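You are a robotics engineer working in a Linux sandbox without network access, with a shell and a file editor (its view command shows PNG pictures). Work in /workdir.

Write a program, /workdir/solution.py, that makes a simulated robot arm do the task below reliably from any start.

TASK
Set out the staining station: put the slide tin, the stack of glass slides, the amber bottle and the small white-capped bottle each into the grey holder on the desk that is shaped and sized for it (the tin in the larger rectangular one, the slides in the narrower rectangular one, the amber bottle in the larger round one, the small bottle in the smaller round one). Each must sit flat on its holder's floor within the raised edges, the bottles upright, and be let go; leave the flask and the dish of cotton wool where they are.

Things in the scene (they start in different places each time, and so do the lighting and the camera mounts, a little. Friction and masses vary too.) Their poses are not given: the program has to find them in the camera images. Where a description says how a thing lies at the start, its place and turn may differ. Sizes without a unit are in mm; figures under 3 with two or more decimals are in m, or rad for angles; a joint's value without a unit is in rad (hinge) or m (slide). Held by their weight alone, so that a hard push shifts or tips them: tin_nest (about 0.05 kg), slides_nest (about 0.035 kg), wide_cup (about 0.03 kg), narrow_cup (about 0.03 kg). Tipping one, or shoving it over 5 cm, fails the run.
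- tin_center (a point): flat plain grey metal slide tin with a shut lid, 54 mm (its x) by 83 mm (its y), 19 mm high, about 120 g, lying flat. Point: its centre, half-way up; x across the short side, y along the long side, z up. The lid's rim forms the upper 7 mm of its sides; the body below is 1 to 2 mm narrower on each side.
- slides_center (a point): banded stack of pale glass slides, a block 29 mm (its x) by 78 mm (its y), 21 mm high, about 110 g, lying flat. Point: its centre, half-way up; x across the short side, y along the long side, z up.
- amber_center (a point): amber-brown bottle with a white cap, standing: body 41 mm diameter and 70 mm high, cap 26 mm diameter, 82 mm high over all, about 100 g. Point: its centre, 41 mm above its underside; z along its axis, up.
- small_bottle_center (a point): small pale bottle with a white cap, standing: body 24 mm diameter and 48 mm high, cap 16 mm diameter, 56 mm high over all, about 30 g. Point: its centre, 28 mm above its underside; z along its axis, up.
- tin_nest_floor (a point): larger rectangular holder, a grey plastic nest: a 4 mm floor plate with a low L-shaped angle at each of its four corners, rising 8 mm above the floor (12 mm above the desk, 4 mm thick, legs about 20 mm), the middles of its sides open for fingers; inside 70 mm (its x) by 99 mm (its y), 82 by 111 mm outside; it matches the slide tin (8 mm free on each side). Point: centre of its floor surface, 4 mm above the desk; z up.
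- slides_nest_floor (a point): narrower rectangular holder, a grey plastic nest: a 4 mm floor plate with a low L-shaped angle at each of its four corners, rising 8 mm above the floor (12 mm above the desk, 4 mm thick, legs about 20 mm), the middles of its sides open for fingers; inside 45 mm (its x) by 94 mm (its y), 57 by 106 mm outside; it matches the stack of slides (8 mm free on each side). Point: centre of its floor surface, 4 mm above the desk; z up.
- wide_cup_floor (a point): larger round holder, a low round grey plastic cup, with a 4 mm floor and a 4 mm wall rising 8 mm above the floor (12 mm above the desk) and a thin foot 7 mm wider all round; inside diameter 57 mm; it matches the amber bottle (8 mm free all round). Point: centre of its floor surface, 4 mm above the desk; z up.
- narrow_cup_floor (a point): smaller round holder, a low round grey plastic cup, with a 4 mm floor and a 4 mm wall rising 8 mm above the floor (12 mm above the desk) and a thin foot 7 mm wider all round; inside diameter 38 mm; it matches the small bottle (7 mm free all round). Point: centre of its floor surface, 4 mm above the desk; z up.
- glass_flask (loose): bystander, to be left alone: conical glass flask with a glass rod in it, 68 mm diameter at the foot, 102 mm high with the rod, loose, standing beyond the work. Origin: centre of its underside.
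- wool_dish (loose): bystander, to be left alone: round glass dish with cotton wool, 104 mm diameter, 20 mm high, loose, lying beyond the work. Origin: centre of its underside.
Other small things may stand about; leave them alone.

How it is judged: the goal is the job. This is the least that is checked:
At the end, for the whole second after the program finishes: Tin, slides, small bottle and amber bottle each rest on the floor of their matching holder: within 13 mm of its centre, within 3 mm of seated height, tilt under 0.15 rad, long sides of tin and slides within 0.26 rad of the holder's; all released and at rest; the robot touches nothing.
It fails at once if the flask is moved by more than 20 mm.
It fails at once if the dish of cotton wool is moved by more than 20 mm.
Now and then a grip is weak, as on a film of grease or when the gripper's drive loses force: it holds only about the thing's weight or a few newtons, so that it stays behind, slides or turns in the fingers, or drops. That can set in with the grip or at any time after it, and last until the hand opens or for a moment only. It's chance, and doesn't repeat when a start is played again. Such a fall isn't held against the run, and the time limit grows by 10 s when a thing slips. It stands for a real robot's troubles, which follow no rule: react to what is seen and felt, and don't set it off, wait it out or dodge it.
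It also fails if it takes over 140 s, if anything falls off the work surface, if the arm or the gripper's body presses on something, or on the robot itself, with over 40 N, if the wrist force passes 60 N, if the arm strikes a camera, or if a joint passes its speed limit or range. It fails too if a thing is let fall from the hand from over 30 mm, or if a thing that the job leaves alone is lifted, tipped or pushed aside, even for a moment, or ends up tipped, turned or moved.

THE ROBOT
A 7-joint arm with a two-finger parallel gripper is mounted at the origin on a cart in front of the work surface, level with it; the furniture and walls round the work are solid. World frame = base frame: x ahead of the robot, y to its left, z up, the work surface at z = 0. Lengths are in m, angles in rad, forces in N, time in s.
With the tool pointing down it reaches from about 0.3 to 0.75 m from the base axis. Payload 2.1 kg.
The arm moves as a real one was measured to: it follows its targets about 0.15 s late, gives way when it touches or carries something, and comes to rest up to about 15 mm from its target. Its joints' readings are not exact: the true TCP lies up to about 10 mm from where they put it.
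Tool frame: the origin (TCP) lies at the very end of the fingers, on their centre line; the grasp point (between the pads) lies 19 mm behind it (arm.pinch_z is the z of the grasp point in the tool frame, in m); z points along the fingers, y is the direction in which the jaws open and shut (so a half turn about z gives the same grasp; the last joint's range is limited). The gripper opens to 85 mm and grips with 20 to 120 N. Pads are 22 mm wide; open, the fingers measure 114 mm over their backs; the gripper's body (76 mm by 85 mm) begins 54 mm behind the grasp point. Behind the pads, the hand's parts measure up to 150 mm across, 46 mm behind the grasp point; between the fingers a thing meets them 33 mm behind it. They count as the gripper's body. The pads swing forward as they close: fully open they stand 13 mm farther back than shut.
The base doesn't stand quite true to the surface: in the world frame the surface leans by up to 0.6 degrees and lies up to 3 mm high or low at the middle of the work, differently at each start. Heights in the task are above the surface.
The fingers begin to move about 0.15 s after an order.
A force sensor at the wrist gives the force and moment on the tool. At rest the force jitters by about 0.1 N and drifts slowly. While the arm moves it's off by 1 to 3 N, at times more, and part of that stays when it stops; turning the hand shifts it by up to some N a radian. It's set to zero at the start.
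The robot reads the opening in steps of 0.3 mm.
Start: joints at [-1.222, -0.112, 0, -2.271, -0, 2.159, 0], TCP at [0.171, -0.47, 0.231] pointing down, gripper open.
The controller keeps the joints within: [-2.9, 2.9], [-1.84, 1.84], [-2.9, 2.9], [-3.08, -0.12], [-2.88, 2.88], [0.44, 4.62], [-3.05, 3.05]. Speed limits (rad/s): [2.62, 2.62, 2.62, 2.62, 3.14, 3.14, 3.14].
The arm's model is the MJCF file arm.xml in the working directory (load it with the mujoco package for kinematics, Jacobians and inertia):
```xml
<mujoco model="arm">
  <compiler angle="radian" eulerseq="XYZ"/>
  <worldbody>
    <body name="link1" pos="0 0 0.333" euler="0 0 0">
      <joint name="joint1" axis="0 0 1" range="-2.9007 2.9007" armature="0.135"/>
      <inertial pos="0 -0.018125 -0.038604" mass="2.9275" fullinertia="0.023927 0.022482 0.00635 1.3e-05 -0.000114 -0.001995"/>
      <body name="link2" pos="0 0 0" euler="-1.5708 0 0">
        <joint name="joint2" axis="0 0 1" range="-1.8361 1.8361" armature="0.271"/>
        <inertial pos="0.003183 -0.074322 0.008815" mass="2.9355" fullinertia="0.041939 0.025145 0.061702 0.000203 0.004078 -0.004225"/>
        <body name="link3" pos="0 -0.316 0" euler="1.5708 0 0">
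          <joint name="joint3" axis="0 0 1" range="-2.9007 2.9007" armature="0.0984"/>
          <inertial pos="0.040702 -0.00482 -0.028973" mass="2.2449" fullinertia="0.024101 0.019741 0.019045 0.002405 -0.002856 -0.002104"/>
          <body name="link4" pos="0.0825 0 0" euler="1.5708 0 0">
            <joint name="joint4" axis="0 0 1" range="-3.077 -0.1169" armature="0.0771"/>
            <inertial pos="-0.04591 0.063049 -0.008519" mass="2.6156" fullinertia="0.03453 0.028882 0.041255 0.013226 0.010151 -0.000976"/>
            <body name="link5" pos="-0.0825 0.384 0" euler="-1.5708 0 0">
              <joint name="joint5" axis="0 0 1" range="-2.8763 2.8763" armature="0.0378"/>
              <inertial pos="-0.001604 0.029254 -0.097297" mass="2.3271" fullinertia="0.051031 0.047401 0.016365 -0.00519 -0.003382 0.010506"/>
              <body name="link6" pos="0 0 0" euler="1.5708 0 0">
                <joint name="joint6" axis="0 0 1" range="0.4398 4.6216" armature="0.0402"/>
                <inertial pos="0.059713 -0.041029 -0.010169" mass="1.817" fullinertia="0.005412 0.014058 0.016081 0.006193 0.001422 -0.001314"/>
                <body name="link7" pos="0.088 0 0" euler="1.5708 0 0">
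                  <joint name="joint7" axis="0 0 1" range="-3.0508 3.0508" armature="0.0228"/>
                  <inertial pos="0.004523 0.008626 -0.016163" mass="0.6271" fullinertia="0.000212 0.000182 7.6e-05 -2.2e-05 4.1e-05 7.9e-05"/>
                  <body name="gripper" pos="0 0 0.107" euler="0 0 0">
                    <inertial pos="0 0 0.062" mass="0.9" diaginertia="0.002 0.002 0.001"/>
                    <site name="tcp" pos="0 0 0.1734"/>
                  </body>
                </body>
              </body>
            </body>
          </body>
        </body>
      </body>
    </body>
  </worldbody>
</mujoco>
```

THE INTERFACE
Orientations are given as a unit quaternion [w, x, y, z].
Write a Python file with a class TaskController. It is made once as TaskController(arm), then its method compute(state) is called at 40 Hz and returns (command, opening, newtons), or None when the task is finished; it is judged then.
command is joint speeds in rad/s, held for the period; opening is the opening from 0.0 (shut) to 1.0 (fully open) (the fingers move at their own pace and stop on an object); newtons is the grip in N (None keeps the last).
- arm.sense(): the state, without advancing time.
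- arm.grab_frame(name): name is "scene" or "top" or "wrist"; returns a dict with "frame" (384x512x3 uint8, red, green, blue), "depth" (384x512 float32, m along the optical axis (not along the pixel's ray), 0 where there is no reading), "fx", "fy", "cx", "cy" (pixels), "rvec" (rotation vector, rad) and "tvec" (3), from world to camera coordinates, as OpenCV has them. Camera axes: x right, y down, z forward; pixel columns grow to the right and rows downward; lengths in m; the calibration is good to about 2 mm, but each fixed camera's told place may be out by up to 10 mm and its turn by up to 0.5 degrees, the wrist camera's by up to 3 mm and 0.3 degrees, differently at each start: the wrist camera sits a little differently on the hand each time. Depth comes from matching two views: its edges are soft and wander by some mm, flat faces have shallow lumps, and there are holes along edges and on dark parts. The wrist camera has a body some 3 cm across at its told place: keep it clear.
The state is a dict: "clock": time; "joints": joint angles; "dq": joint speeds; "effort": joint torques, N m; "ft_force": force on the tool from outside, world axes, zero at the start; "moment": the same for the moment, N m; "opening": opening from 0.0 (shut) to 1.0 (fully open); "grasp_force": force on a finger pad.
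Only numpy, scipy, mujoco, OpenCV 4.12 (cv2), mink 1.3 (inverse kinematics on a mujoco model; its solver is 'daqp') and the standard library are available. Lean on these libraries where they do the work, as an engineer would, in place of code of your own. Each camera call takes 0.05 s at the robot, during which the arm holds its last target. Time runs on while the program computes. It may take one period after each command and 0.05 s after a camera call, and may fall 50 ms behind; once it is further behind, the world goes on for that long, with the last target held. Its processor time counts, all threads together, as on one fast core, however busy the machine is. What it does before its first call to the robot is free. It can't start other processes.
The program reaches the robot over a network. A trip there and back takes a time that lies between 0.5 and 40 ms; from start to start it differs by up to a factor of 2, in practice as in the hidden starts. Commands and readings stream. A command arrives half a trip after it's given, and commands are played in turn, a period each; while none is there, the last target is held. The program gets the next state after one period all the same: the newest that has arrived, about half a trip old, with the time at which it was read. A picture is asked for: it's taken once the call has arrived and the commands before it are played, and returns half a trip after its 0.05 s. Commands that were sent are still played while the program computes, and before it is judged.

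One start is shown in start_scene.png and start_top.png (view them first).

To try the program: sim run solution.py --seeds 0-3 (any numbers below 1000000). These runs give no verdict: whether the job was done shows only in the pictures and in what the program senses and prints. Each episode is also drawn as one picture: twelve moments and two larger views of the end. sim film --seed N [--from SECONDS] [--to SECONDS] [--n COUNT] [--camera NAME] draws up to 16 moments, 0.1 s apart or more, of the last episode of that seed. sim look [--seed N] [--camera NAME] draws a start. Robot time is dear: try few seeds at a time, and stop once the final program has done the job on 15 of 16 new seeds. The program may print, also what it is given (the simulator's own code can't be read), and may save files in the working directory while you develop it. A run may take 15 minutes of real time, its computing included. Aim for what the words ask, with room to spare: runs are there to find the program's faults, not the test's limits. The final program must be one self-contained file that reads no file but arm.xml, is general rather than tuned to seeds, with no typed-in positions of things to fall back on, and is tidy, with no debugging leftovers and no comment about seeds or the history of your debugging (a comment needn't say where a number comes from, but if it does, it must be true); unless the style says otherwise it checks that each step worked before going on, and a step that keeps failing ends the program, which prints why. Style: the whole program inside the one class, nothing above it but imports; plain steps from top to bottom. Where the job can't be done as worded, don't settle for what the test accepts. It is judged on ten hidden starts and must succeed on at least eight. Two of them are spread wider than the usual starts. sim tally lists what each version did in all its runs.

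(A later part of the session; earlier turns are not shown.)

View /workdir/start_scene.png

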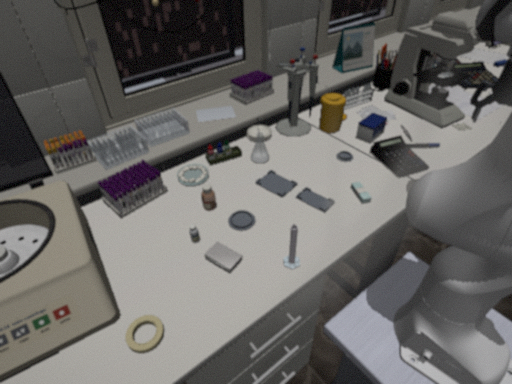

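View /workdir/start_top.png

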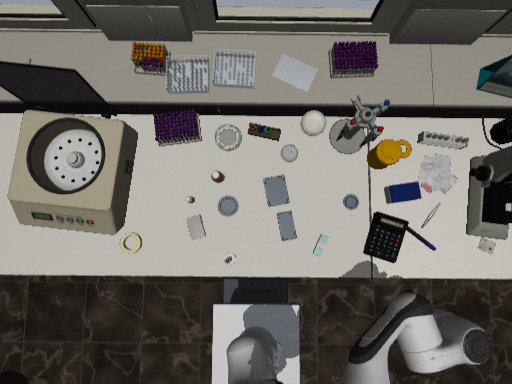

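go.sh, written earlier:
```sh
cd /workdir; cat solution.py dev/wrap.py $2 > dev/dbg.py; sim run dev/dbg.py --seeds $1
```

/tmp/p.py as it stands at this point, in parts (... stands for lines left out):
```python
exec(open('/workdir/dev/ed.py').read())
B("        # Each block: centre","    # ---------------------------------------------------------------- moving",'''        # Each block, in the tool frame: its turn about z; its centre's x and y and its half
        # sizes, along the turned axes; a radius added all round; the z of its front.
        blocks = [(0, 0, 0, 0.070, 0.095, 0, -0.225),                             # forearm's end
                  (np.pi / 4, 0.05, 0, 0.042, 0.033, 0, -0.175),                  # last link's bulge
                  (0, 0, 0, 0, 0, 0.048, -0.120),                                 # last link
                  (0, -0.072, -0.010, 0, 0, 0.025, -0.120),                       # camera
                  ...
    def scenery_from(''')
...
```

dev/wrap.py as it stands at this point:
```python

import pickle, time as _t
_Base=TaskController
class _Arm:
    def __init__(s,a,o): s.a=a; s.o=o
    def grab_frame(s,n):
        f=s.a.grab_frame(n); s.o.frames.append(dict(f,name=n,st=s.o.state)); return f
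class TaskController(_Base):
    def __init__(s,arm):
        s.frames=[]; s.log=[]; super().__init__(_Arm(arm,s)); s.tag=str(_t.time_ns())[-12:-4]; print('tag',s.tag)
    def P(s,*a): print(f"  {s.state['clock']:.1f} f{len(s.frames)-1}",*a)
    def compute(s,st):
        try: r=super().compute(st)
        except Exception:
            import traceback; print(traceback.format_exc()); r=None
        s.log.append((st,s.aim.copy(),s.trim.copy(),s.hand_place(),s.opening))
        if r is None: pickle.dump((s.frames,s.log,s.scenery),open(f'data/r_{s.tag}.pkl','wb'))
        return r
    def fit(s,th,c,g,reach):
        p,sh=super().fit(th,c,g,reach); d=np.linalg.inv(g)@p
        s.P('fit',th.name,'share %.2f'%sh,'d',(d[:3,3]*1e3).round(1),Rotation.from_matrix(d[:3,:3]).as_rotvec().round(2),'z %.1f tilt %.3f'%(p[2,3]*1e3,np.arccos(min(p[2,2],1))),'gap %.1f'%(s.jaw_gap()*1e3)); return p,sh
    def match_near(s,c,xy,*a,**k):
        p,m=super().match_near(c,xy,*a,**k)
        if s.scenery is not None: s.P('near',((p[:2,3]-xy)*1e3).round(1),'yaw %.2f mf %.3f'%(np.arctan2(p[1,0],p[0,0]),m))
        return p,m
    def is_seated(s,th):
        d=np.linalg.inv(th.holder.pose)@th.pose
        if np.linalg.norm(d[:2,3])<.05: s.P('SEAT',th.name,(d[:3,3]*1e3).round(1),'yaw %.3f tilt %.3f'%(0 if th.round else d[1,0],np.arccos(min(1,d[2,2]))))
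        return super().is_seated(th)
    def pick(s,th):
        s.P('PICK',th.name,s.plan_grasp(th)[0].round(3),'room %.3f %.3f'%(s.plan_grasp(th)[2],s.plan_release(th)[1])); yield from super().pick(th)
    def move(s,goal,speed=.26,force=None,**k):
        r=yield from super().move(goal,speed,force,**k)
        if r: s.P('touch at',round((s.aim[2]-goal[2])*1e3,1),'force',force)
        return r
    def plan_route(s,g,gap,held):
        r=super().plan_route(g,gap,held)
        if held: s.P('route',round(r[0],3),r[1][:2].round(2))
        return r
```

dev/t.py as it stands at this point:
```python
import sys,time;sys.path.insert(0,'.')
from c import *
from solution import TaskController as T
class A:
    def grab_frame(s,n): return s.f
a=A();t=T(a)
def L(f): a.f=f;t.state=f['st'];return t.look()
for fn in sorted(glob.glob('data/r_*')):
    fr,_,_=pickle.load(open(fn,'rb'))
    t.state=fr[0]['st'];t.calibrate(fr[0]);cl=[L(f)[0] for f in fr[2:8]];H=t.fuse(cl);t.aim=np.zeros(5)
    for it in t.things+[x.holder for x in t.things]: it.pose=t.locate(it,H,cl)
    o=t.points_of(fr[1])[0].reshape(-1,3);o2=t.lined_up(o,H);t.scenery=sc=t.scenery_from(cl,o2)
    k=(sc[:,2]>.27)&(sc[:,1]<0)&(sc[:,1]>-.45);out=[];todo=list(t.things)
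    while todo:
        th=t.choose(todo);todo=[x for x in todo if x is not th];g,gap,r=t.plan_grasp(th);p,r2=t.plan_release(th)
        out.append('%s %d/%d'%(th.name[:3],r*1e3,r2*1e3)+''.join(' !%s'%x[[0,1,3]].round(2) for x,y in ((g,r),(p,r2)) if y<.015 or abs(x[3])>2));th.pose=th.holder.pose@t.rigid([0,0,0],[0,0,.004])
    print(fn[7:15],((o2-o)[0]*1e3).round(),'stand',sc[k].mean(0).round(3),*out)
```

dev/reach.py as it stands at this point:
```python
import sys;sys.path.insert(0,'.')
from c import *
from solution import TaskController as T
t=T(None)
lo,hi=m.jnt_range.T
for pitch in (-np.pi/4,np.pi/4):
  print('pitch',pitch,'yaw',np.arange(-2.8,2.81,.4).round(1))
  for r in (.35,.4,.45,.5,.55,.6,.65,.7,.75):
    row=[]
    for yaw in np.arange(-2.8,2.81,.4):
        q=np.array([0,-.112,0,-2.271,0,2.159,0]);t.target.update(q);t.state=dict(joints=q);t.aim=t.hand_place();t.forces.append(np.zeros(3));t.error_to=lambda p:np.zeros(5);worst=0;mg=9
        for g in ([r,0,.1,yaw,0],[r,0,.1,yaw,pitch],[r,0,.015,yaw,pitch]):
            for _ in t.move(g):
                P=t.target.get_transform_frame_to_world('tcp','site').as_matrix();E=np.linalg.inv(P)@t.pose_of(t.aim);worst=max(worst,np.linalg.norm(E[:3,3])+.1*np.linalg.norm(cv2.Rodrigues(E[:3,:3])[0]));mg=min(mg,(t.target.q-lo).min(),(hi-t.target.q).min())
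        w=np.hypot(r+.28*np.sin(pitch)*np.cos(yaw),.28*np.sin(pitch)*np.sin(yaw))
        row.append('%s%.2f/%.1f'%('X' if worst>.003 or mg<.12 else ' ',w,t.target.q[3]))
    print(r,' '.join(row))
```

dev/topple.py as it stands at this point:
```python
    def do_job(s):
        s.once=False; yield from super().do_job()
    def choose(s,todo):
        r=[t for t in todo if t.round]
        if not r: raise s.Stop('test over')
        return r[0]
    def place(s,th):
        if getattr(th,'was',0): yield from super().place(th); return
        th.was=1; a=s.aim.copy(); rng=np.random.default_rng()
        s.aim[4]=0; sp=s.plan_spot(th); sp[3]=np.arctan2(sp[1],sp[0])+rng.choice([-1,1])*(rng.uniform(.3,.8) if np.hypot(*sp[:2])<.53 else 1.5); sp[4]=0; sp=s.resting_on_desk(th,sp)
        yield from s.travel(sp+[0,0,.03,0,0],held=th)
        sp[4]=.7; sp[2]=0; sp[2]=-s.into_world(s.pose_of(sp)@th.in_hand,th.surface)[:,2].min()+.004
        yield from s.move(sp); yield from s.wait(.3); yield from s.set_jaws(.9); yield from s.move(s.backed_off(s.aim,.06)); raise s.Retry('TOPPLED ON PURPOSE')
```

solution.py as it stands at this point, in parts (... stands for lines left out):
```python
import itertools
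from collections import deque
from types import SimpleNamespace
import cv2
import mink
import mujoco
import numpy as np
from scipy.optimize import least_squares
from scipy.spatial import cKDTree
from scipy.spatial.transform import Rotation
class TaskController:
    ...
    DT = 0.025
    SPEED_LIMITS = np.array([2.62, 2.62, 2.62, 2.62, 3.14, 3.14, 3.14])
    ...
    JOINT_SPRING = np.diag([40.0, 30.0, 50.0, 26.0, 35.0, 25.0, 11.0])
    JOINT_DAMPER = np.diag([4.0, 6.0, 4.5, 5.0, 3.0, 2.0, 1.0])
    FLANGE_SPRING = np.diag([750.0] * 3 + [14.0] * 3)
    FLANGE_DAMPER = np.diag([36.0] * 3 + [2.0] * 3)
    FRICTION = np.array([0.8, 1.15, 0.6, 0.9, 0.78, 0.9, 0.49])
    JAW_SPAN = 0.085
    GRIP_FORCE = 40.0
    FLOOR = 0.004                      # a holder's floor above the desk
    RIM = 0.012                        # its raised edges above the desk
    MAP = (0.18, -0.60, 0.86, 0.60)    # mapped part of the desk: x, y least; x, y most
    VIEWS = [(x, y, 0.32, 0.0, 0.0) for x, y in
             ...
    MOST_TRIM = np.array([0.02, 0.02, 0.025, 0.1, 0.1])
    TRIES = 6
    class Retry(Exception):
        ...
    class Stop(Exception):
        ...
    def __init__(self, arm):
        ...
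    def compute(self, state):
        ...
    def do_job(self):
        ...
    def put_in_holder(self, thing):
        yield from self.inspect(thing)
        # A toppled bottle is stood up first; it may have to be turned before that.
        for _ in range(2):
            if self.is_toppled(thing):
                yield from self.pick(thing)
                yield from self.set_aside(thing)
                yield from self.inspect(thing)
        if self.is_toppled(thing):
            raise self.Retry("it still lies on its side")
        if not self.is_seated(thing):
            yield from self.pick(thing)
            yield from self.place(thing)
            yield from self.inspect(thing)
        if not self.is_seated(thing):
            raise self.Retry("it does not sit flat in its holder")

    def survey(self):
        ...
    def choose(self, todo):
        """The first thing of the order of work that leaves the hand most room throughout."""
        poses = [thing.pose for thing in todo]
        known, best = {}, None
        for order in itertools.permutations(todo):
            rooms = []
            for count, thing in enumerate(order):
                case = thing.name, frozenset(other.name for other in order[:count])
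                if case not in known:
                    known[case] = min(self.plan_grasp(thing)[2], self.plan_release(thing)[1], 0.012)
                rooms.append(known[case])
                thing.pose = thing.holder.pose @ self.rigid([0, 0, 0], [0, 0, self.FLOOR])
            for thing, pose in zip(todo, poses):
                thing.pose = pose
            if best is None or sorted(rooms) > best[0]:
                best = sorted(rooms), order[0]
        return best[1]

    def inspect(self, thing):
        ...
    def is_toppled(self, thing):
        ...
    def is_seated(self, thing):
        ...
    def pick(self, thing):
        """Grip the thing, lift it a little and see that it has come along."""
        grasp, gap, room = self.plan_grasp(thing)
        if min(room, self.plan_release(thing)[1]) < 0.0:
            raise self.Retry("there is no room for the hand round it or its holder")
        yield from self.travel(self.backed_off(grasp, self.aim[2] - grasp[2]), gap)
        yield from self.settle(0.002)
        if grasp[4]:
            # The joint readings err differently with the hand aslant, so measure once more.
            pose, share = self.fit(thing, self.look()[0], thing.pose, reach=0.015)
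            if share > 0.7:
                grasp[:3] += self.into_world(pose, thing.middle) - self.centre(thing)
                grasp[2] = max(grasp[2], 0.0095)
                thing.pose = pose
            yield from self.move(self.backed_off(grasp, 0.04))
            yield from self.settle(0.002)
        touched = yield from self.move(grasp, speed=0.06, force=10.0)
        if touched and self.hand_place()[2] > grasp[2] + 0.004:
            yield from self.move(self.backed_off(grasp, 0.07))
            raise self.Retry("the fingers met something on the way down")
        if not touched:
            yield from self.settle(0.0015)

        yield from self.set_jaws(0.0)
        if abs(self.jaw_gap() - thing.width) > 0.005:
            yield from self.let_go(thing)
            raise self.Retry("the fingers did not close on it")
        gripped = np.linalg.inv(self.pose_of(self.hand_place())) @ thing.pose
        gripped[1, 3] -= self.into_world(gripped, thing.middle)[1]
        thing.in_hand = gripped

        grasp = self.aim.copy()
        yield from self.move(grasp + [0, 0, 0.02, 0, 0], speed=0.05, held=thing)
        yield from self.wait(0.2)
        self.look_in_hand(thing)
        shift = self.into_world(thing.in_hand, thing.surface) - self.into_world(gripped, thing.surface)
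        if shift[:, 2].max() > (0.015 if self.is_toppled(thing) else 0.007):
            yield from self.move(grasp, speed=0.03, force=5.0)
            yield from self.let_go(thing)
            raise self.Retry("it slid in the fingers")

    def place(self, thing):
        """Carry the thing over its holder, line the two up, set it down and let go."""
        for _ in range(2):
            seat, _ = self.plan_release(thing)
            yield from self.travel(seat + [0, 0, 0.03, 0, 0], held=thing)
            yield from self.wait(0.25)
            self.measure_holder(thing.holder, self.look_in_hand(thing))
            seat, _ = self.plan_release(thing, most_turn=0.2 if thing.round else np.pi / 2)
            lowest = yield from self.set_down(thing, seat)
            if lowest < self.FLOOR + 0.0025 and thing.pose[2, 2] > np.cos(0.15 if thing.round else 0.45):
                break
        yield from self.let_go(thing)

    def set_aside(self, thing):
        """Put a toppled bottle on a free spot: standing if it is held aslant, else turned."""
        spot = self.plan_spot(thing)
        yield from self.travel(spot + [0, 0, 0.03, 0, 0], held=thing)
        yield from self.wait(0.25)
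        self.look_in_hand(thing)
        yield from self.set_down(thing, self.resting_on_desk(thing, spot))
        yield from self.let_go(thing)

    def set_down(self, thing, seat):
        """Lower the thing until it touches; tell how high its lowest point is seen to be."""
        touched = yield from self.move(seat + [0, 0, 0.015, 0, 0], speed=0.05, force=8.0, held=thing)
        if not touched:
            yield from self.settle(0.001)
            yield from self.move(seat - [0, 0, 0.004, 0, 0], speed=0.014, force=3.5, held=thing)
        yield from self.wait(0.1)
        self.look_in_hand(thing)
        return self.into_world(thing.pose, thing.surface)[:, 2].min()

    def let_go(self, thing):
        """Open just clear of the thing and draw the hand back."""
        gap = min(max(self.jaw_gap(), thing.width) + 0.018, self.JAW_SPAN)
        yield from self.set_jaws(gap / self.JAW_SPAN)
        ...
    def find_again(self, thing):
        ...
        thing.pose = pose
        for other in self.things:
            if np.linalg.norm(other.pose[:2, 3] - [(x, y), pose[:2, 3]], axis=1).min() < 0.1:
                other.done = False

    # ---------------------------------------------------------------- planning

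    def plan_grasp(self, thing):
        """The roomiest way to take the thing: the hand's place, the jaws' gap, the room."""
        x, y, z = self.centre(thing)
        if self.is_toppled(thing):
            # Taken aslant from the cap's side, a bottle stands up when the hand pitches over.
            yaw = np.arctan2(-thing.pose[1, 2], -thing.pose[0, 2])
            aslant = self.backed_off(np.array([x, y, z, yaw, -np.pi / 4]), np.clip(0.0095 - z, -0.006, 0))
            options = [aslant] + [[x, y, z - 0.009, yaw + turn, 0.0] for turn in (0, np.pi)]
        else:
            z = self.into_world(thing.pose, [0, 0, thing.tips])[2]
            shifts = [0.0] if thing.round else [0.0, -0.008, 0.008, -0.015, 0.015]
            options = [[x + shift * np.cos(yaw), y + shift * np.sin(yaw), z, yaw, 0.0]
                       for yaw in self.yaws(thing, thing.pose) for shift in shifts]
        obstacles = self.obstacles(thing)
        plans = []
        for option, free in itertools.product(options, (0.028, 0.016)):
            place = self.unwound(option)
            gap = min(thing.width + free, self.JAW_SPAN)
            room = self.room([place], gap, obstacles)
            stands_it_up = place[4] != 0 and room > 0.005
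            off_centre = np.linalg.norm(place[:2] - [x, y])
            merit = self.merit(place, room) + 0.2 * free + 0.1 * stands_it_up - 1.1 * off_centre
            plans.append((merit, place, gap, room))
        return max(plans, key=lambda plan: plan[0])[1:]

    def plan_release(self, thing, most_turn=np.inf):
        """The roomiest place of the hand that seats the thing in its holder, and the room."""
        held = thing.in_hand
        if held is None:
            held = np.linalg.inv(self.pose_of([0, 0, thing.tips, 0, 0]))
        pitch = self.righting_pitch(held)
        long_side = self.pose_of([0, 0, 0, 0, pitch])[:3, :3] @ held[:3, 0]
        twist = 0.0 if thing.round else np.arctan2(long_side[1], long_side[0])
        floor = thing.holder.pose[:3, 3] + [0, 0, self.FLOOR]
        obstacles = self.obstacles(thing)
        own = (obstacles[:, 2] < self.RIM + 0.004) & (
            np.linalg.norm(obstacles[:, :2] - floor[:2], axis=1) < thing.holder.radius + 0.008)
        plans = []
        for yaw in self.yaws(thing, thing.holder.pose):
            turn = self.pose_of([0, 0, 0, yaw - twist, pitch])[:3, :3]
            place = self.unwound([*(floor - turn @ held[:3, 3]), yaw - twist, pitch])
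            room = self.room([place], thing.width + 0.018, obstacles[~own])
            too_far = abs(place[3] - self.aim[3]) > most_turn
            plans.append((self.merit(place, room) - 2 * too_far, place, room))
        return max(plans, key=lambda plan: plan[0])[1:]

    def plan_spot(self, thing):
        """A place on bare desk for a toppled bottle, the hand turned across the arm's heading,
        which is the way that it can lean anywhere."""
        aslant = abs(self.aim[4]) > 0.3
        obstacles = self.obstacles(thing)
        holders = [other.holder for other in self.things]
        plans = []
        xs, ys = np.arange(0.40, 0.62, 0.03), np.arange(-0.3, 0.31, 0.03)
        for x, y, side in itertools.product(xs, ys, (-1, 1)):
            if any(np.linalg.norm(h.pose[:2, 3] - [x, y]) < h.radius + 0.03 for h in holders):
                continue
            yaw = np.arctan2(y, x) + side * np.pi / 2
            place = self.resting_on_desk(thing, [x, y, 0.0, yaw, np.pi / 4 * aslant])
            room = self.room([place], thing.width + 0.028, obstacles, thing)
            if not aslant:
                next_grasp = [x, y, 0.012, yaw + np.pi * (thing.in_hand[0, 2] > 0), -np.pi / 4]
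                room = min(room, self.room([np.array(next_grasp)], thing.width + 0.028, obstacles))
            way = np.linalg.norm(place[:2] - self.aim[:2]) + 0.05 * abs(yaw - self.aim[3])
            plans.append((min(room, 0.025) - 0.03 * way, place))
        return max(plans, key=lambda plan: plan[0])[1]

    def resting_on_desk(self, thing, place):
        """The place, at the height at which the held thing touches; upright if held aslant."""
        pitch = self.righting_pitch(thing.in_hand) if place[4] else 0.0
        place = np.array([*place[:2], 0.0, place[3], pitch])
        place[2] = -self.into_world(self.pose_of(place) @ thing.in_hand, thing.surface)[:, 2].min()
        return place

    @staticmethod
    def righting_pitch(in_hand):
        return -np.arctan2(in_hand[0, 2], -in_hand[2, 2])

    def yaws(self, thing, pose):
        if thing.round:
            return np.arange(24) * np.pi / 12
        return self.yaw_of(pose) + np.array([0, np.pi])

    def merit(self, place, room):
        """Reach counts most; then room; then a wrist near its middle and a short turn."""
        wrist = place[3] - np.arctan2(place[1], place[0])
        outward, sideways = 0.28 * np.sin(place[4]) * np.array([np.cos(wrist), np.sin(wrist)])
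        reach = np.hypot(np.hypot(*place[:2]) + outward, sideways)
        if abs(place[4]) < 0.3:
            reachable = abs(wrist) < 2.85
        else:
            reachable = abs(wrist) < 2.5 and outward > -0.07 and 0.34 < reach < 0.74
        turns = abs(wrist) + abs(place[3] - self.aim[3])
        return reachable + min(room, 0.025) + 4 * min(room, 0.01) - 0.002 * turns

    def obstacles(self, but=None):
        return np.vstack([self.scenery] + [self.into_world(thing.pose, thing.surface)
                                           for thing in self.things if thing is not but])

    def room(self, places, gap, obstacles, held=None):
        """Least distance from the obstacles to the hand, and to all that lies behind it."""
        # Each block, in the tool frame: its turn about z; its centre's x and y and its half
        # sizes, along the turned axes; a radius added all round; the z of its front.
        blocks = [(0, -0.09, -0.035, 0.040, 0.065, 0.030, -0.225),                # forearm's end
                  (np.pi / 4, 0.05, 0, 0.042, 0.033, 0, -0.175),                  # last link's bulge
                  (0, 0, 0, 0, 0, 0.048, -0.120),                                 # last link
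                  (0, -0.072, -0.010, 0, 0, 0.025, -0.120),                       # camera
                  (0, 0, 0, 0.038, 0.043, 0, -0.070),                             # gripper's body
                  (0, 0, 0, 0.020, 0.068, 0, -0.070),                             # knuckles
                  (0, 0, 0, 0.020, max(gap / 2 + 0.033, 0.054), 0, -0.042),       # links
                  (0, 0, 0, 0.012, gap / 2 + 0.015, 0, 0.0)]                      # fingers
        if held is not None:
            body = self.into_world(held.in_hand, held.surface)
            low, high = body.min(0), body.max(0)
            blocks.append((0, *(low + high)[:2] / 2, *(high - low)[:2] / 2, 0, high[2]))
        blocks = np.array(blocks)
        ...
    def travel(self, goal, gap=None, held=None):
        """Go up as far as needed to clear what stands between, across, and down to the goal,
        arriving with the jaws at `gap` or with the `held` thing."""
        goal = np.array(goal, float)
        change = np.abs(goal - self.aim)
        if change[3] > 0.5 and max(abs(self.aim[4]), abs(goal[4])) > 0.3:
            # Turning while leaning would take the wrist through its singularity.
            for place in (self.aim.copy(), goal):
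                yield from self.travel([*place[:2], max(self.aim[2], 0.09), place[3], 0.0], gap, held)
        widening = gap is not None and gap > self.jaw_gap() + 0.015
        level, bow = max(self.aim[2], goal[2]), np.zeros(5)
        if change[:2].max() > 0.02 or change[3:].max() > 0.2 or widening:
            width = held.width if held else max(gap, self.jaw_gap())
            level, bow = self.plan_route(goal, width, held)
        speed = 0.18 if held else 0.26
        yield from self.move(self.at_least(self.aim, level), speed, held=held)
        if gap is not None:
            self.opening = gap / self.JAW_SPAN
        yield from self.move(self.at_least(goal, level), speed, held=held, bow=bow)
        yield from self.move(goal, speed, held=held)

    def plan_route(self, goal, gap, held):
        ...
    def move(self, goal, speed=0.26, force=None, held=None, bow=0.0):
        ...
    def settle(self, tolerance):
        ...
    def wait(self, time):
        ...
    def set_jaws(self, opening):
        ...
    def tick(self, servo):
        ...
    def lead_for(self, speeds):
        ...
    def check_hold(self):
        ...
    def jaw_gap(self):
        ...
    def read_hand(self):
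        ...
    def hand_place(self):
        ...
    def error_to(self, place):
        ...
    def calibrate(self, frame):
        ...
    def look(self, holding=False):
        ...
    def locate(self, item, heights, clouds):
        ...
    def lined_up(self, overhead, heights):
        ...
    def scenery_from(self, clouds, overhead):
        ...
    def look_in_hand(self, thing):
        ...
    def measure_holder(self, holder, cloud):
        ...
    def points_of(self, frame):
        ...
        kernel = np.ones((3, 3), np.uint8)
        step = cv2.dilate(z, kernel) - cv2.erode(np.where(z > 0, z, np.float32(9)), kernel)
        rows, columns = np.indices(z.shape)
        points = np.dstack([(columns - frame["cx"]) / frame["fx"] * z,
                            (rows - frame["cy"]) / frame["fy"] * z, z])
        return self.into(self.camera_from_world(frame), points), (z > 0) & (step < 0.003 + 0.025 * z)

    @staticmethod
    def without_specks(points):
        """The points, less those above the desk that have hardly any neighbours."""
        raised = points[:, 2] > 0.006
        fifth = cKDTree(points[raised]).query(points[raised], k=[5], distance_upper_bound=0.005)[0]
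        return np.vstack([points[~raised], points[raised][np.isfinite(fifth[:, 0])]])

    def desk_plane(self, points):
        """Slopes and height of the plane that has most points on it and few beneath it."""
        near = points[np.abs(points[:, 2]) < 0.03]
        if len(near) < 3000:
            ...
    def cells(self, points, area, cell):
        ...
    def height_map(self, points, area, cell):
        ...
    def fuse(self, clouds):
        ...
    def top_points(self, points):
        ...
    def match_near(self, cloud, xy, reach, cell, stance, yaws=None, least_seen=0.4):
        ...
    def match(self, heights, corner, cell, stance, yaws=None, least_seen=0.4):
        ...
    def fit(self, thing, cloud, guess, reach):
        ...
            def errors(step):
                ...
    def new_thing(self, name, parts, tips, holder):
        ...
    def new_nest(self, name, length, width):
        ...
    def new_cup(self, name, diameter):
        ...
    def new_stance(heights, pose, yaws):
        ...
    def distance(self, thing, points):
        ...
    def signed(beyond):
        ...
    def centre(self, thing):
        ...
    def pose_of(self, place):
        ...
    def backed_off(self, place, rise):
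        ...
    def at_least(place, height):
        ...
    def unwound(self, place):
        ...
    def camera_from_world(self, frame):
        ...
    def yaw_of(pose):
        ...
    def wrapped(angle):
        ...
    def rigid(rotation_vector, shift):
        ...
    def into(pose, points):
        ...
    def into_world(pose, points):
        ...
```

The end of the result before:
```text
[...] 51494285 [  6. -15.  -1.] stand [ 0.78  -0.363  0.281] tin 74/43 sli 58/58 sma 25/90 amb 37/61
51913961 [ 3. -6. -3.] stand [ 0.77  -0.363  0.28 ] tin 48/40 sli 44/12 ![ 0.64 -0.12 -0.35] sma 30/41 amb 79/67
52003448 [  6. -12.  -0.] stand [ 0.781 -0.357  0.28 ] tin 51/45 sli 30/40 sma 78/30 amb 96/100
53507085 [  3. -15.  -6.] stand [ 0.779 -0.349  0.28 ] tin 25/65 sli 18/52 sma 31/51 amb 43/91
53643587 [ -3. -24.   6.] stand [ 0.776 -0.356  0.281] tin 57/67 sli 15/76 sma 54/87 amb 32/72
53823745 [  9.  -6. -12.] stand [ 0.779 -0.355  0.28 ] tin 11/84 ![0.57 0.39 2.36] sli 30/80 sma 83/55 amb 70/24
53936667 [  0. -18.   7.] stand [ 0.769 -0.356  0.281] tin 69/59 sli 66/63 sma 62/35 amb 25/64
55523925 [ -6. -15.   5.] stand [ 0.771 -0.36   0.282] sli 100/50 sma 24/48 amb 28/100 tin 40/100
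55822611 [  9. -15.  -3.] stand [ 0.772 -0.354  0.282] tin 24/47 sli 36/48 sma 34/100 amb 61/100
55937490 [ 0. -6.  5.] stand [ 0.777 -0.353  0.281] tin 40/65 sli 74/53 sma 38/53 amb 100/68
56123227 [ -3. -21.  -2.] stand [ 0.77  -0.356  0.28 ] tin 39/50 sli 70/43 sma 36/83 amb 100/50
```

```bash
cd /workdir; cat > /tmp/p.py <<'E'
exec(open('/workdir/dev/ed.py').read())
B("    def plan_grasp","    def obstacles",'''    def plan_grasp(self, thing):
        """The roomiest way to take the thing: the hand's place, the jaws' gap, and the least
        room there or at the holder."""
        x, y, z = self.centre(thing)
        if self.is_toppled(thing):
            # Taken aslant from the cap's side, a bottle stands up when the hand pitches over.
            yaw = np.arctan2(-thing.pose[1, 2], -thing.pose[0, 2])
            aslant = self.backed_off(np.array([x, y, z, yaw, -np.pi / 4]), np.clip(0.0095 - z, -0.006, 0))
            options = [aslant] + [[x, y, z - 0.009, yaw + turn, 0.0] for turn in (0, np.pi)]
            at_holder = {option[4]: 0.1 for option in options}
        else:
            # A block leaves only two yaws, so the hand may also shift or lean to get past things.
            z = self.into_world(thing.pose, [0, 0, thing.tips])[2]
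            shifts, pitches = ([0], [0]) if thing.round else ([0, -0.015, 0.015], [0, -0.2, 0.2])
            options = [[x + shift * np.cos(yaw), y + shift * np.sin(yaw), z + 0.01 * abs(pitch), yaw, pitch]
                       for yaw, shift, pitch in itertools.product(self.yaws(thing, thing.pose), shifts, pitches)]
            at_holder = {pitch: self.plan_release(thing, self.nominal_hold(thing, pitch))[1]
                         for pitch in pitches}
        obstacles = self.obstacles(thing)
        plans = []
        for option, free in itertools.product(options, (0.028, 0.016)):
            place = self.unwound(option)
            gap = min(thing.width + free, self.JAW_SPAN)
            here, there = self.room_at(place, gap, obstacles), at_holder[place[4]]
            merit = self.merit(place, here) + 5 * min(there, 0.012) + 0.2 * free
            if self.is_toppled(thing):
                merit += 0.1 * (self.is_leaning(place) and here > 0.005)
            else:
                merit -= 1.2 * np.linalg.norm(place[:2] - [x, y]) + 0.025 * self.is_leaning(place)
            plans.append((merit, place, gap, min(here, there)))
        return max(plans, key=lambda plan: plan[0])[1:]

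    def nominal_hold(self, thing, pitch):
        return np.linalg.inv(self.pose_of([0, 0, thing.tips, 0, pitch]))

    def plan_release(self, thing, in_hand, most_turn=np.inf):
        """The roomiest place of the hand that seats the thing in its holder, and the room."""
        pitch = self.righting_pitch(in_hand)
        twist = 0.0 if thing.round else self.yaw_of(self.pose_of([0, 0, 0, 0, pitch]) @ in_hand)
        floor = thing.holder.pose[:3, 3] + [0, 0, self.FLOOR]
        obstacles = self.obstacles(thing)
        own = (obstacles[:, 2] < self.RIM + 0.004) & (
            np.linalg.norm(obstacles[:, :2] - floor[:2], axis=1) < thing.holder.radius + 0.008)
        plans = []
        for yaw in self.yaws(thing, thing.holder.pose) - twist:
            turn = self.pose_of([0, 0, 0, yaw, pitch])[:3, :3]
            place = self.unwound([*(floor - turn @ in_hand[:3, 3]), yaw, pitch])
            room = self.room_at(place, thing.width + 0.018, obstacles[~own])
            too_far = abs(self.wrapped(place[3] - self.aim[3])) > most_turn
            plans.append((self.merit(place, room) - 2 * too_far, place, room))
        return max(plans, key=lambda plan: plan[0])[1:]

    def plan_spot(self, thing, upright):
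        """A place on bare desk for the held thing, the hand turned across the arm's heading,
        which is the way that it can lean anywhere."""
        obstacles = self.obstacles(thing)
        holders = [other.holder for other in self.things]
        plans = []
        xs, ys = np.arange(0.40, 0.62, 0.03), np.arange(-0.3, 0.31, 0.03)
        for x, y, side in itertools.product(xs, ys, (-1, 1)):
            if any(np.linalg.norm(h.pose[:2, 3] - [x, y]) < h.radius + 0.03 for h in holders):
                continue
            yaw = np.arctan2(y, x) + side * np.pi / 2
            place = self.resting_on_desk(thing, x, y, yaw, upright)
            room = self.room([place], thing.width + 0.028, obstacles, thing)
            if not upright:
                next_grasp = np.array([x, y, 0.012, yaw + np.pi * (thing.in_hand[0, 2] > 0), -np.pi / 4])
                room = min(room, self.room([next_grasp], thing.width + 0.028, obstacles))
            way = np.linalg.norm(place[:2] - self.aim[:2]) + 0.05 * abs(yaw - self.aim[3])
            plans.append((min(room, 0.025) - 0.03 * way, x, y, yaw))
        return max(plans)[1:]

    def resting_on_desk(self, thing, x, y, yaw, upright):
        """The place at which the held thing just touches the desk."""
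        pitch = np.clip(self.righting_pitch(thing.in_hand), -0.95, 0.95) if upright else 0.0
        place = np.array([x, y, 0.0, yaw, pitch])
        place[2] = -self.into_world(self.pose_of(place) @ thing.in_hand, thing.surface)[:, 2].min()
        return place

    @staticmethod
    def righting_pitch(in_hand):
        return -np.arctan2(in_hand[0, 2], -in_hand[2, 2])

    def yaws(self, thing, pose):
        if thing.round:
            return np.arange(24) * np.pi / 12
        return self.yaw_of(pose) + np.array([0, np.pi])

    def merit(self, place, room):
        """Room counts most; then a wrist near the middle of its range and a short turn."""
        turns = abs(place[3] - np.arctan2(place[1], place[0])) + abs(place[3] - self.aim[3])
        return min(room, 0.025) + 4 * min(room, 0.01) - 0.002 * turns

    def is_reachable(self, place):
        """Whether the arm gets there clear of its joints' limits and its wrist's singularity."""
        wrist = place[3] - np.arctan2(place[1], place[0])
        if not self.is_leaning(place):
            return abs(wrist) < 2.85
        outward, sideways = 0.28 * np.sin(place[4]) * np.array([np.cos(wrist), np.sin(wrist)])
        reach = np.hypot(np.hypot(*place[:2]) + outward, sideways)
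        most_inward = 0.07 if reach > 0.5 or abs(sideways) > 0.15 else 0.02
        return abs(wrist) < 2.5 and abs(place[4]) < 0.85 and outward > -most_inward and 0.34 < reach < 0.74

    def room_at(self, place, gap, obstacles):
        """The room for the hand at a place and on its way down to it; none if out of reach."""
        if not self.is_reachable(place):
            return -0.1
        rises = np.arange(0, 0.15, 0.035) if self.is_leaning(place) else [0]
        return self.room([place + [0, 0, rise, 0, 0] for rise in rises], gap, obstacles)

''')
R("known[case] = min(self.plan_grasp(thing)[2], self.plan_release(thing)[1], 0.012)","known[case] = min(self.plan_grasp(thing)[2], 0.012)")
R('''                best = sorted(rooms), order[0]
''','''                best = sorted(rooms), order[0]
            if min(rooms) == 0.012:
                break
''')
R("if min(room, self.plan_release(thing)[1]) < 0.0:","if room < 0.0:")
R("        if grasp[4]:\n","        if self.is_leaning(grasp):\n")
R("max(grasp[2], 0.0095)","max(grasp[2], 0.0135 * abs(np.sin(grasp[4])))")
R("yield from self.set_aside(thing)\n","yield from self.set_aside(thing, upright=self.is_leaning(self.aim))\n")
B("    def place(","    def set_down",'''    def place(self, thing):
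        """Carry the thing over its holder, line the two up, set it down and let go."""
        for _ in range(2):
            seat = yield from self.seat_for(thing)
            yield from self.travel(seat + [0, 0, 0.03, 0, 0], held=thing)
            yield from self.wait(0.25)
            self.measure_holder(thing.holder, self.look_in_hand(thing))
            seat = yield from self.seat_for(thing, most_turn=0.2 if thing.round else np.pi / 2)
            lowest = yield from self.set_down(thing, seat)
            if lowest < self.FLOOR + 0.0025 and thing.pose[2, 2] > np.cos(0.15 if thing.round else 0.45):
                break
        yield from self.let_go(thing)

    def seat_for(self, thing, most_turn=np.inf):
        """The place that seats the held thing; if there is none, put it down to take it anew."""
        seat, room = self.plan_release(thing, thing.in_hand, most_turn)
        if room < 0.0:
            yield from self.set_aside(thing, upright=True)
            raise self.Retry("the way it was held left no room at its holder")
        return seat

    def set_aside(self, thing, upright):
        """Put the held thing on a free spot of the desk: upright, or lying as it is held."""
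        spot = self.plan_spot(thing, upright)
        yield from self.travel(self.resting_on_desk(thing, *spot, upright) + [0, 0, 0.03, 0, 0], held=thing)
        yield from self.wait(0.25)
        self.look_in_hand(thing)
        yield from self.set_down(thing, self.resting_on_desk(thing, *spot, upright))
        yield from self.let_go(thing)

''')
R("if change[3] > 0.5 and max(abs(self.aim[4]), abs(goal[4])) > 0.3:","if change[3] > 0.5 and (self.is_leaning(self.aim) or self.is_leaning(goal)):")
R("change[3:].max() > 0.2 or widening","change[3:].max() > 0.12 or widening")
R('''    @staticmethod
    def at_least''','''    @staticmethod
    def is_leaning(place):
        return abs(place[4]) > 0.1

    @staticmethod
    def at_least''')
W()
w=open('/workdir/dev/wrap.py').read()
w=w.replace("'room %.3f %.3f'%(s.plan_grasp(th)[2],s.plan_release(th)[1])","'room %.3f'%s.plan_grasp(th)[2]").replace("s.frames.append(dict(f,name=n,st=s.o.state))","X").replace("s.o.frames.append(dict(f,name=n,st=s.o.state))","s.o.frames.append(dict(f,name=n,st=s.o.state) if len(s.o.frames)<40 else None)")
open('/workdir/dev/wrap.py','w').write(w)
E
python /tmp/p.py; sed -i 's/p,r2=t.plan_release(th)/p,r2=t.plan_release(th,t.nominal_hold(th,g[4]))/; s/x\[\[0,1,3\]\]/x[[0,1,3,4]]/; s/if y<.015 or/if y<.015 or x[4]**2>.01 or/' dev/t.py; time python dev/t.py | cut -d']' -f3-
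```

```text
 tin 16/23 sli 29/29 sma 44/44 amb 62/62
 tin 57/61 sli 38/100 sma 24/35 amb 48/48
 tin 62/62 sli 35/40 sma 29/29 amb 36/36
 tin -6/-6 ![ 0.39 -0.33 -0.52  0.  ] ![ 0.68 -0.24 -0.17 -0.  ] sli 21/48 sma 93/100 amb 100/100
 tin 37/37 sli 8/41 ![0.69 0.21 1.31 0.  ] sma 35/35 amb 42/50
 tin 40/51 sli 58/77 sma 29/29 amb 23/23
 tin 27/27 sli 39/39 sma 53/53 amb 41/100
 tin 38/49 sli 27/100 sma 51/51 amb 26/26
 tin 30/71 sli 12/12 ![ 0.63  0.3  -0.65  0.  ] ![ 0.68 -0.2   0.17 -0.  ] sma 48/73 amb 32/71
 tin 49/74 sli 25/61 sma 49/49 amb 58/92
 sli 52/52 sma 31/39 tin 40/58 amb 45/55
 tin 21/21 sli 24/100 sma 26/100 amb 46/46
 tin 16/16 ![ 0.67 -0.24 -3.05 -0.  ] sli 100/100 sma 27/100 amb 70/77
 tin 43/43 sli 58/58 sma 25/90 amb 37/61
 tin 40/40 sli 12/12 ![ 0.46 -0.02 -1.05  0.  ] ![ 0.64 -0.12 -0.35 -0.  ] sma 30/41 amb 67/67
 tin 45/45 sli 30/40 sma 30/30 amb 96/100
 tin 25/65 sli 18/52 sma 31/51 amb 43/91
 tin 57/67 sli 15/76 sma 54/87 amb 32/72
 tin 12/84 ![0.57 0.39 2.36 0.  ] sli 30/80 sma 55/55 amb 24/24
 tin 59/59 sli 63/63 sma 35/35 amb 25/64
 sli 50/50 sma 24/48 amb 28/100 tin 40/100
 tin 24/47 sli 36/48 sma 34/100 amb 61/100
 tin 40/65 sli 53/53 sma 38/53 amb 68/68
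 tin 39/50 sli 43/43 sma 36/83 amb 50/50

real	0m56.910s
user	1m10.199s
sys	0m0.964s
```

```bash
cd /workdir; sed -e 's/for pitch in (-np.pi\/4,np.pi\/4)/for pitch in (-.2,-.35)/; s/np.arange(-2.8,2.81,.4)/np.arange(0,1.3,.15)/g; s/(.35,.4,.45,.5,.55,.6,.65,.7,.75)/(.35,.39,.42,.45,.5,.55)/; s/\[r,0,.015,yaw,pitch\])/[r,0,.002,yaw,pitch],[r,0,.09,yaw,pitch],[r,0,.09,yaw,0])/; s/(.X. if worst>.003 or mg<.12 else . .,w,t.target.q\[3\])/("X" if worst>.003 or mg<.12 else " ",w,worst*1e3)/' dev/reach.py > dev/reach2.py; python dev/reach2.py
```

```text
pitch -0.2 yaw [0.  0.2 0.3 0.4 0.6 0.8 0.9 1.  1.2]
0.35 X0.29/4.6 X0.30/7.1 X0.30/6.5 X0.30/8.4 X0.31/5.4 X0.31/2.4 X0.32/0.4  0.33/0.3  0.33/0.3
0.39  0.33/0.1 X0.34/3.8 X0.34/3.2  0.34/1.6  0.35/0.4  0.35/0.4  0.36/0.3  0.37/0.2  0.37/0.2
0.42  0.36/0.1  0.37/0.4  0.37/0.3  0.37/0.4  0.38/0.4  0.38/0.4  0.39/0.3  0.40/0.3  0.40/0.2
0.45  0.39/0.1  0.40/0.2  0.40/0.3  0.40/0.4  0.41/0.4  0.41/0.4  0.42/0.3  0.43/0.3  0.43/0.2
0.5  0.44/0.1  0.45/0.2  0.45/0.3  0.45/0.4  0.46/0.4  0.46/0.4  0.47/0.3  0.47/0.3  0.48/0.2
0.55  0.49/0.1  0.50/0.2  0.50/0.3  0.50/0.3  0.51/0.4  0.51/0.3  0.52/0.3  0.52/0.2  0.53/0.2
pitch -0.35 yaw [0.  0.2 0.3 0.4 0.6 0.8 0.9 1.  1.2]
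0.35 X0.25/48.3 X0.26/33.2 X0.26/20.9 X0.27/15.1 X0.28/7.7 X0.29/2.7 X0.30/0.3  0.31/0.3  0.33/0.2
0.39 X0.29/9.0 X0.30/24.5 X0.30/15.2 X0.31/8.5 X0.32/3.3  0.33/0.5  0.34/0.4  0.35/0.3  0.37/0.2
0.42  0.32/0.2 X0.33/16.5 X0.33/9.5 X0.34/4.2  0.35/2.8  0.36/1.8  0.37/0.7  0.38/0.3  0.40/0.2
0.45  0.35/0.2 X0.36/11.5 X0.36/4.5 X0.37/4.9 X0.37/4.8 X0.39/3.9  0.40/2.5  0.41/1.1  0.42/0.2
0.5  0.40/0.2  0.41/0.6  0.41/0.8  0.42/1.7  0.42/1.5  0.43/0.8  0.45/0.4  0.46/0.3  0.47/0.2
0.55  0.45/0.2  0.46/0.5  0.46/0.7  0.47/0.7  0.47/0.6  0.48/0.5  0.50/0.4  0.51/0.3  0.52/0.2
```

```bash
cd /workdir; cat > /tmp/p.py <<'E'
exec(open('/workdir/dev/ed.py').read())
R("        most_inward = 0.07 if reach > 0.5 or abs(sideways) > 0.15 else 0.02\n","")
R("outward > -most_inward and 0.34 <","outward > -0.07 and 0.35 <")
W()
t=open('/workdir/dev/topple.py').read()
t=t.replace("sp=s.plan_spot(th); sp[3]","sp=np.r_[s.plan_spot(th,False)[:2],0,0,0]; sp[3]").replace("sp=s.resting_on_desk(th,sp)","sp=s.resting_on_desk(th,sp[0],sp[1],sp[3],False)")
open('/workdir/dev/topple.py','w').write(t)
E
python /tmp/p.py; rm data/r_*; bash dev/go.sh 203,212 > data/o3.txt; grep -v -E "drawn|touch" data/o3.txt | cut -c1-150;  bash dev/go.sh 208 dev/topple.py | grep -v -E "fit |near |touch|route|drawn"
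```

```text
seed 203: ran (67.23 s, 7.44 s of it while the program computed)
  peaks (forces smoothed over 0.04 s; joint_speed as a share of its limit): {'wrist_N': 8.19, 'joint_speed': 0.64}
  printed:
    tag 06247604
      14.8 f8 near [ 5. -1.] yaw 2.62 mf 0.024
      14.8 f8 fit tin share 1.00 d [ 0.8 -1.9  0.5] [ 0.   -0.   -0.03] z 0.5 tilt 0.001 gap 82.1
      14.8 f8 PICK tin [ 0.398 -0.329  0.004 -0.552 -0.2  ] room 0.009
      15.8 f9 fit tin share 1.00 d [-0.8 -1.2 -0. ] [ 0.    0.   -0.04] z 0.5 tilt 0.003 gap 82.1
      18.6 f10 fit tin share 1.00 d [-0.2 -0.8  0.6] [ 0.   -0.    0.02] z 21.5 tilt 0.005 gap 51.6
      18.6 f10 route 0.067 [ 0.02 -0.07]
      22.6 f11 fit tin share 1.00 d [-0.1  0.6 -0.2] [-0.  0.  0.] z 30.4 tilt 0.012 gap 51.6
      22.6 f11 near [2. 8.] yaw 2.95 mf 0.014
      25.5 f12 fit tin share 1.00 d [ 0.1 -0.3 -0. ] [-0. -0.  0.] z 4.8 tilt 0.013 gap 51.6
      28.4 f13 near [-1. -3.] yaw 2.88 mf 0.112
      28.4 f13 fit tin share 1.00 d [ 0.5 -1.3  4.6] [ 0.   -0.    0.08] z 4.6 tilt 0.003 gap 69.9
      28.4 f13 SEAT tin [1.8 1.7 4.6] yaw 0.012 tilt 0.003
    28.4 s: tin seen seated in its holder
      31.9 f14 near [-2.  0.] yaw 1.57 mf 0.077
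      31.9 f14 fit slides share 1.00 d [ 1.6 -0.7 -0.6] [-0.   -0.    0.06] z -0.6 tilt 0.003 gap 43.1
      31.9 f14 PICK slides [ 0.569 -0.175  0.002 -1.515  0.   ] room 0.022
      35.7 f15 fit slides share 1.00 d [-0.1  0.1  0. ] [-0.   -0.    0.02] z 17.1 tilt 0.000 gap 27.8
      35.7 f15 route 0.053 [-0.  0.]
      37.9 f16 fit slides share 1.00 d [ 0.1  0.2 -0.1] [-0.    0.   -0.01] z 31.6 tilt 0.027 gap 27.8
      37.9 f16 near [-3.  5.] yaw 3.07 mf 0.029
      40.4 f17 fit slides share 1.00 d [ 0.1 -0.2  0.3] [ 0.    0.   -0.01] z 3.6 tilt 0.020 gap 27.8
      42.1 f18 near [0. 0.] yaw 3.01 mf 0.162
      42.1 f18 fit slides share 1.00 d [-0.  -0.2  3.3] [0.   0.   0.06] z 3.3 tilt 0.005 gap 55.3
      42.1 f18 SEAT slides [ 0.1 -0.2  3.3] yaw -0.001 tilt 0.005
    42.1 s: slides seen seated in its holder
      44.2 f19 near [4. 0.] yaw 0.00 mf 0.018
      44.2 f19 fit small bottle share 0.97 d [-0.6  0.9  0.6] [-0.    0.03 -0.  ] z 0.6 tilt 0.033 gap 51.9
      44.2 f19 PICK small bottle [ 0.511 -0.26   0.019 -0.262  0.   ] room 0.086
      47.3 f20 fit small bottle share 0.98 d [ 0.7 -0.6  0.2] [-0.01 -0.   -0.  ] z 21.0 tilt 0.031 gap 22.1
      47.3 f20 route 0.067 [-0. -0.]
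      50.0 f21 fit small bottle share 0.98 d [ 0.  -0.6  0.1] [-0.01 -0.    0.  ] z 32.9 tilt 0.028 gap 22.1
      50.0 f21 near [0. 1.] yaw 0.00 mf 0.026
      52.0 f22 fit small bottle share 0.98 d [-0.   0.5 -0. ] [ 0.01  0.   -0.  ] z 5.9 tilt 0.016 gap 22.1
      54.0 f23 near [0. 0.] yaw 0.00 mf 0.049
      54.0 f23 fit small bottle share 0.98 d [-0.5 -0.9  4.6] [-0.04  0.03 -0.  ] z 4.6 tilt 0.051 gap 51.9
      54.0 f23 SEAT small bottle [0.8 0.4 4.6] yaw 0.000 tilt 0.051
    54.0 s: small bottle seen seated in its holder
      55.9 f24 near [-2.  4.] yaw 0.00 mf 0.020
      55.9 f24 fit amber bottle share 0.99 d [-0.4  0.9  0.2] [ 0.04 -0.01  0.  ] z 0.2 tilt 0.043 gap 68.9
      55.9 f24 PICK amber bottle [0.372 0.261 0.037 0.    0.   ] room 0.100
      59.2 f25 fit amber bottle share 1.00 d [ 0.  -0.5  0.3] [-0.01  0.   -0.  ] z 19.9 tilt 0.037 gap 38.7
      59.2 f25 route 0.087 [0. 0.]
      61.2 f26 fit amber bottle share 1.00 d [-0.2  0.3 -0.1] [0.01 0.   0.  ] z 30.1 tilt 0.048 gap 38.7
      61.2 f26 near [-4.  4.] yaw 0.00 mf 0.027
      63.3 f27 fit amber bottle share 1.00 d [-0. -0.  0.] [ 0.  0. -0.] z 4.8 tilt 0.049 gap 38.7
      65.0 f28 near [0. 0.] yaw 0.00 mf 0.018
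      65.0 f28 fit amber bottle share 0.99 d [0.2 1.2 4.2] [ 0.05 -0.   -0.  ] z 4.2 tilt 0.047 gap 68.9
      65.0 f28 SEAT amber bottle [0.9 0.1 4.2] yaw 0.000 tilt 0.047
    65.0 s: amber bottle seen seated in its holder
    The staining station is set out.
seed 212: ran (66.41 s, 4.48 s of it while the program computed)
  peaks (forces smoothed over 0.04 s; joint_speed as a share of its limit): {'wrist_N': 7.5, 'joint_speed': 0.59}
  printed:
    tag 06225931
      12.1 f8 near [-1.  7.] yaw 0.92 mf 0.009
      12.1 f8 fit tin share 1.00 d [-0.6  0.7  0.4] [ 0.   -0.    0.03] z 0.4 tilt 0.001 gap 69.9
      12.1 f8 PICK tin [0.592 0.004 0.001 0.946 0.   ] room 0.016
      15.7 f9 fit tin share 1.00 d [ 0.5 -2.9 -0.2] [-0.02 -0.   -0.02] z 18.4 tilt 0.004 gap 51.2
      15.7 f9 route 0.186 [0. 0.]
      22.7 f10 fit tin share 1.00 d [ 0.   2.8 -0.1] [-0.01 -0.    0.01] z 31.4 tilt 0.047 gap 51.2
      22.7 f10 near [-3.  5.] yaw 0.15 mf 0.026
      25.2 f11 fit tin share 1.00 d [0.3 0.  0. ] [ 0.   -0.   -0.01] z 6.5 tilt 0.050 gap 51.2
      27.1 f12 near [-1.  1.] yaw 0.13 mf 0.096
      27.1 f12 fit tin share 1.00 d [-0.2 -0.4  4.4] [-0.   -0.    0.03] z 4.4 tilt 0.001 gap 82.1
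      27.1 f12 SEAT tin [-1.5 -0.3  4.4] yaw 0.016 tilt 0.001
    27.1 s: tin seen seated in its holder
      29.8 f13 near [0. 2.] yaw 2.36 mf 0.056
      29.8 f13 fit slides share 0.99 d [-0.4 -0.1 -0.8] [-0.01  0.   -0.01] z -0.8 tilt 0.006 gap 55.3
      29.8 f13 PICK slides [ 0.453 -0.007  0.002 -0.797  0.   ] room 0.100
      33.0 f14 fit slides share 1.00 d [-0.1 -0.5 -0.2] [ 0.   -0.    0.03] z 19.2 tilt 0.003 gap 27.5
      33.0 f14 route 0.053 [-0.  0.]
      35.1 f15 fit slides share 0.99 d [-0.  -0.3 -0.1] [ 0.02 -0.   -0.01] z 30.2 tilt 0.006 gap 27.5
      35.1 f15 near [3. 6.] yaw 0.05 mf 0.016
      37.6 f16 fit slides share 1.00 d [ 0.  -0.1  0. ] [-0.01  0.   -0.01] z 3.4 tilt 0.011 gap 27.5
      39.4 f17 near [ 0. -2.] yaw 0.00 mf 0.161
      39.4 f17 fit slides share 0.99 d [-0.3  0.8  3.2] [ 0.   -0.    0.05] z 3.2 tilt 0.003 gap 55.3
      39.4 f17 SEAT slides [-0.6 -1.   3.2] yaw -0.001 tilt 0.003
    39.4 s: slides seen seated in its holder
      42.1 f18 near [4. 4.] yaw 0.00 mf 0.013
      42.1 f18 fit small bottle share 0.98 d [1.2 0.5 0.2] [ 0.04 -0.02  0.  ] z 0.2 tilt 0.045 gap 51.9
      42.1 f18 PICK small bottle [ 0.637 -0.333  0.018 -1.047  0.   ] room 0.026
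      45.5 f19 fit small bottle share 0.98 d [-0.2 -0.6  0.1] [-0.01  0.02 -0.  ] z 20.9 tilt 0.035 gap 21.7
      45.5 f19 route 0.067 [-0. -0.]
      47.7 f20 fit small bottle share 0.99 d [0.3 0.3 0.2] [ 0.01 -0.01  0.  ] z 32.9 tilt 0.040 gap 21.7
      47.7 f20 near [6. 0.] yaw 0.00 mf 0.022
      49.8 f21 fit small bottle share 0.98 d [-0.1 -0.2 -0.1] [-0.01  0.   -0.  ] z 5.2 tilt 0.037 gap 21.7
      51.8 f22 near [0. 0.] yaw 0.00 mf 0.052
      51.8 f22 fit small bottle share 0.98 d [-1.1  0.3  4.3] [0.03 0.02 0.  ] z 4.3 tilt 0.036 gap 51.9
      51.8 f22 SEAT small bottle [-0.9 -0.8  4.3] yaw 0.000 tilt 0.036
    51.8 s: small bottle seen seated in its holder
      54.2 f23 near [0. 0.] yaw 0.00 mf 0.011
      54.2 f23 fit amber bottle share 0.99 d [ 1.1  0.3 -0.2] [-0.   -0.04  0.  ] z -0.2 tilt 0.036 gap 68.9
      54.2 f23 PICK amber bottle [ 0.411  0.204  0.037 -0.     0.   ] room 0.071
      57.4 f24 fit amber bottle share 1.00 d [ 0.3 -0.7 -0.2] [-0.01  0.   -0.  ] z 19.2 tilt 0.033 gap 38.0
      57.4 f24 route 0.087 [-0.  0.]
      59.9 f25 fit amber bottle share 1.00 d [ 0.2  0.2 -0.1] [ 0.   -0.01 -0.  ] z 29.1 tilt 0.003 gap 38.0
      59.9 f25 near [-5.  4.] yaw 0.00 mf 0.035
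      62.3 f26 fit amber bottle share 1.00 d [-0.1 -0.1  0. ] [0. 0. 0.] z 4.1 tilt 0.005 gap 38.0
      64.2 f27 near [-4.  0.] yaw 0.00 mf 0.020
      64.2 f27 fit amber bottle share 0.99 d [2.8 0.4 3.7] [ 0.   -0.04 -0.  ] z 3.7 tilt 0.035 gap 68.9
      64.2 f27 SEAT amber bottle [-1.3  0.5  3.7] yaw 0.000 tilt 0.035
    64.2 s: amber bottle seen seated in its holder
    The staining station is set out.
2 run
seed 208: ran (109.21 s, 8.03 s of it while the program computed)
  peaks (forces smoothed over 0.04 s; joint_speed as a share of its limit): {'wrist_N': 5.52, 'joint_speed': 0.74}
  printed:
    tag 14634405
      11.5 f8 PICK small bottle [ 0.414 -0.19   0.019 -0.     0.   ] room 0.046
    19.5 s: small bottle to be tried again: TOPPLED ON PURPOSE
      24.0 f11 PICK small bottle [ 0.431 -0.208  0.002 -0.073  0.   ] room 0.025
      37.4 f15 PICK small bottle [ 0.401 -0.21   0.01  -2.063 -0.785] room 0.035
      52.0 f20 PICK small bottle [ 0.408 -0.209  0.018 -1.833  0.   ] room 0.025
      63.6 f24 SEAT small bottle [ 0.1 -0.3  4.4] yaw 0.000 tilt 0.060
    63.6 s: small bottle seen seated in its holder
      66.3 f25 PICK amber bottle [ 0.507 -0.255  0.037 -0.     0.   ] room 0.030
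    75.9 s: amber bottle to be tried again: TOPPLED ON PURPOSE
      82.3 f28 PICK amber bottle [ 0.493 -0.274  0.013  1.152 -0.785] room 0.018
      98.5 f33 PICK amber bottle [ 0.486 -0.265  0.037 -0.     0.   ] room 0.043
      107.7 f37 SEAT amber bottle [ 0.4 -0.3  3.9] yaw 0.000 tilt 0.040
    107.7 s: amber bottle seen seated in its holder
    Stopped: test over
1 run
```

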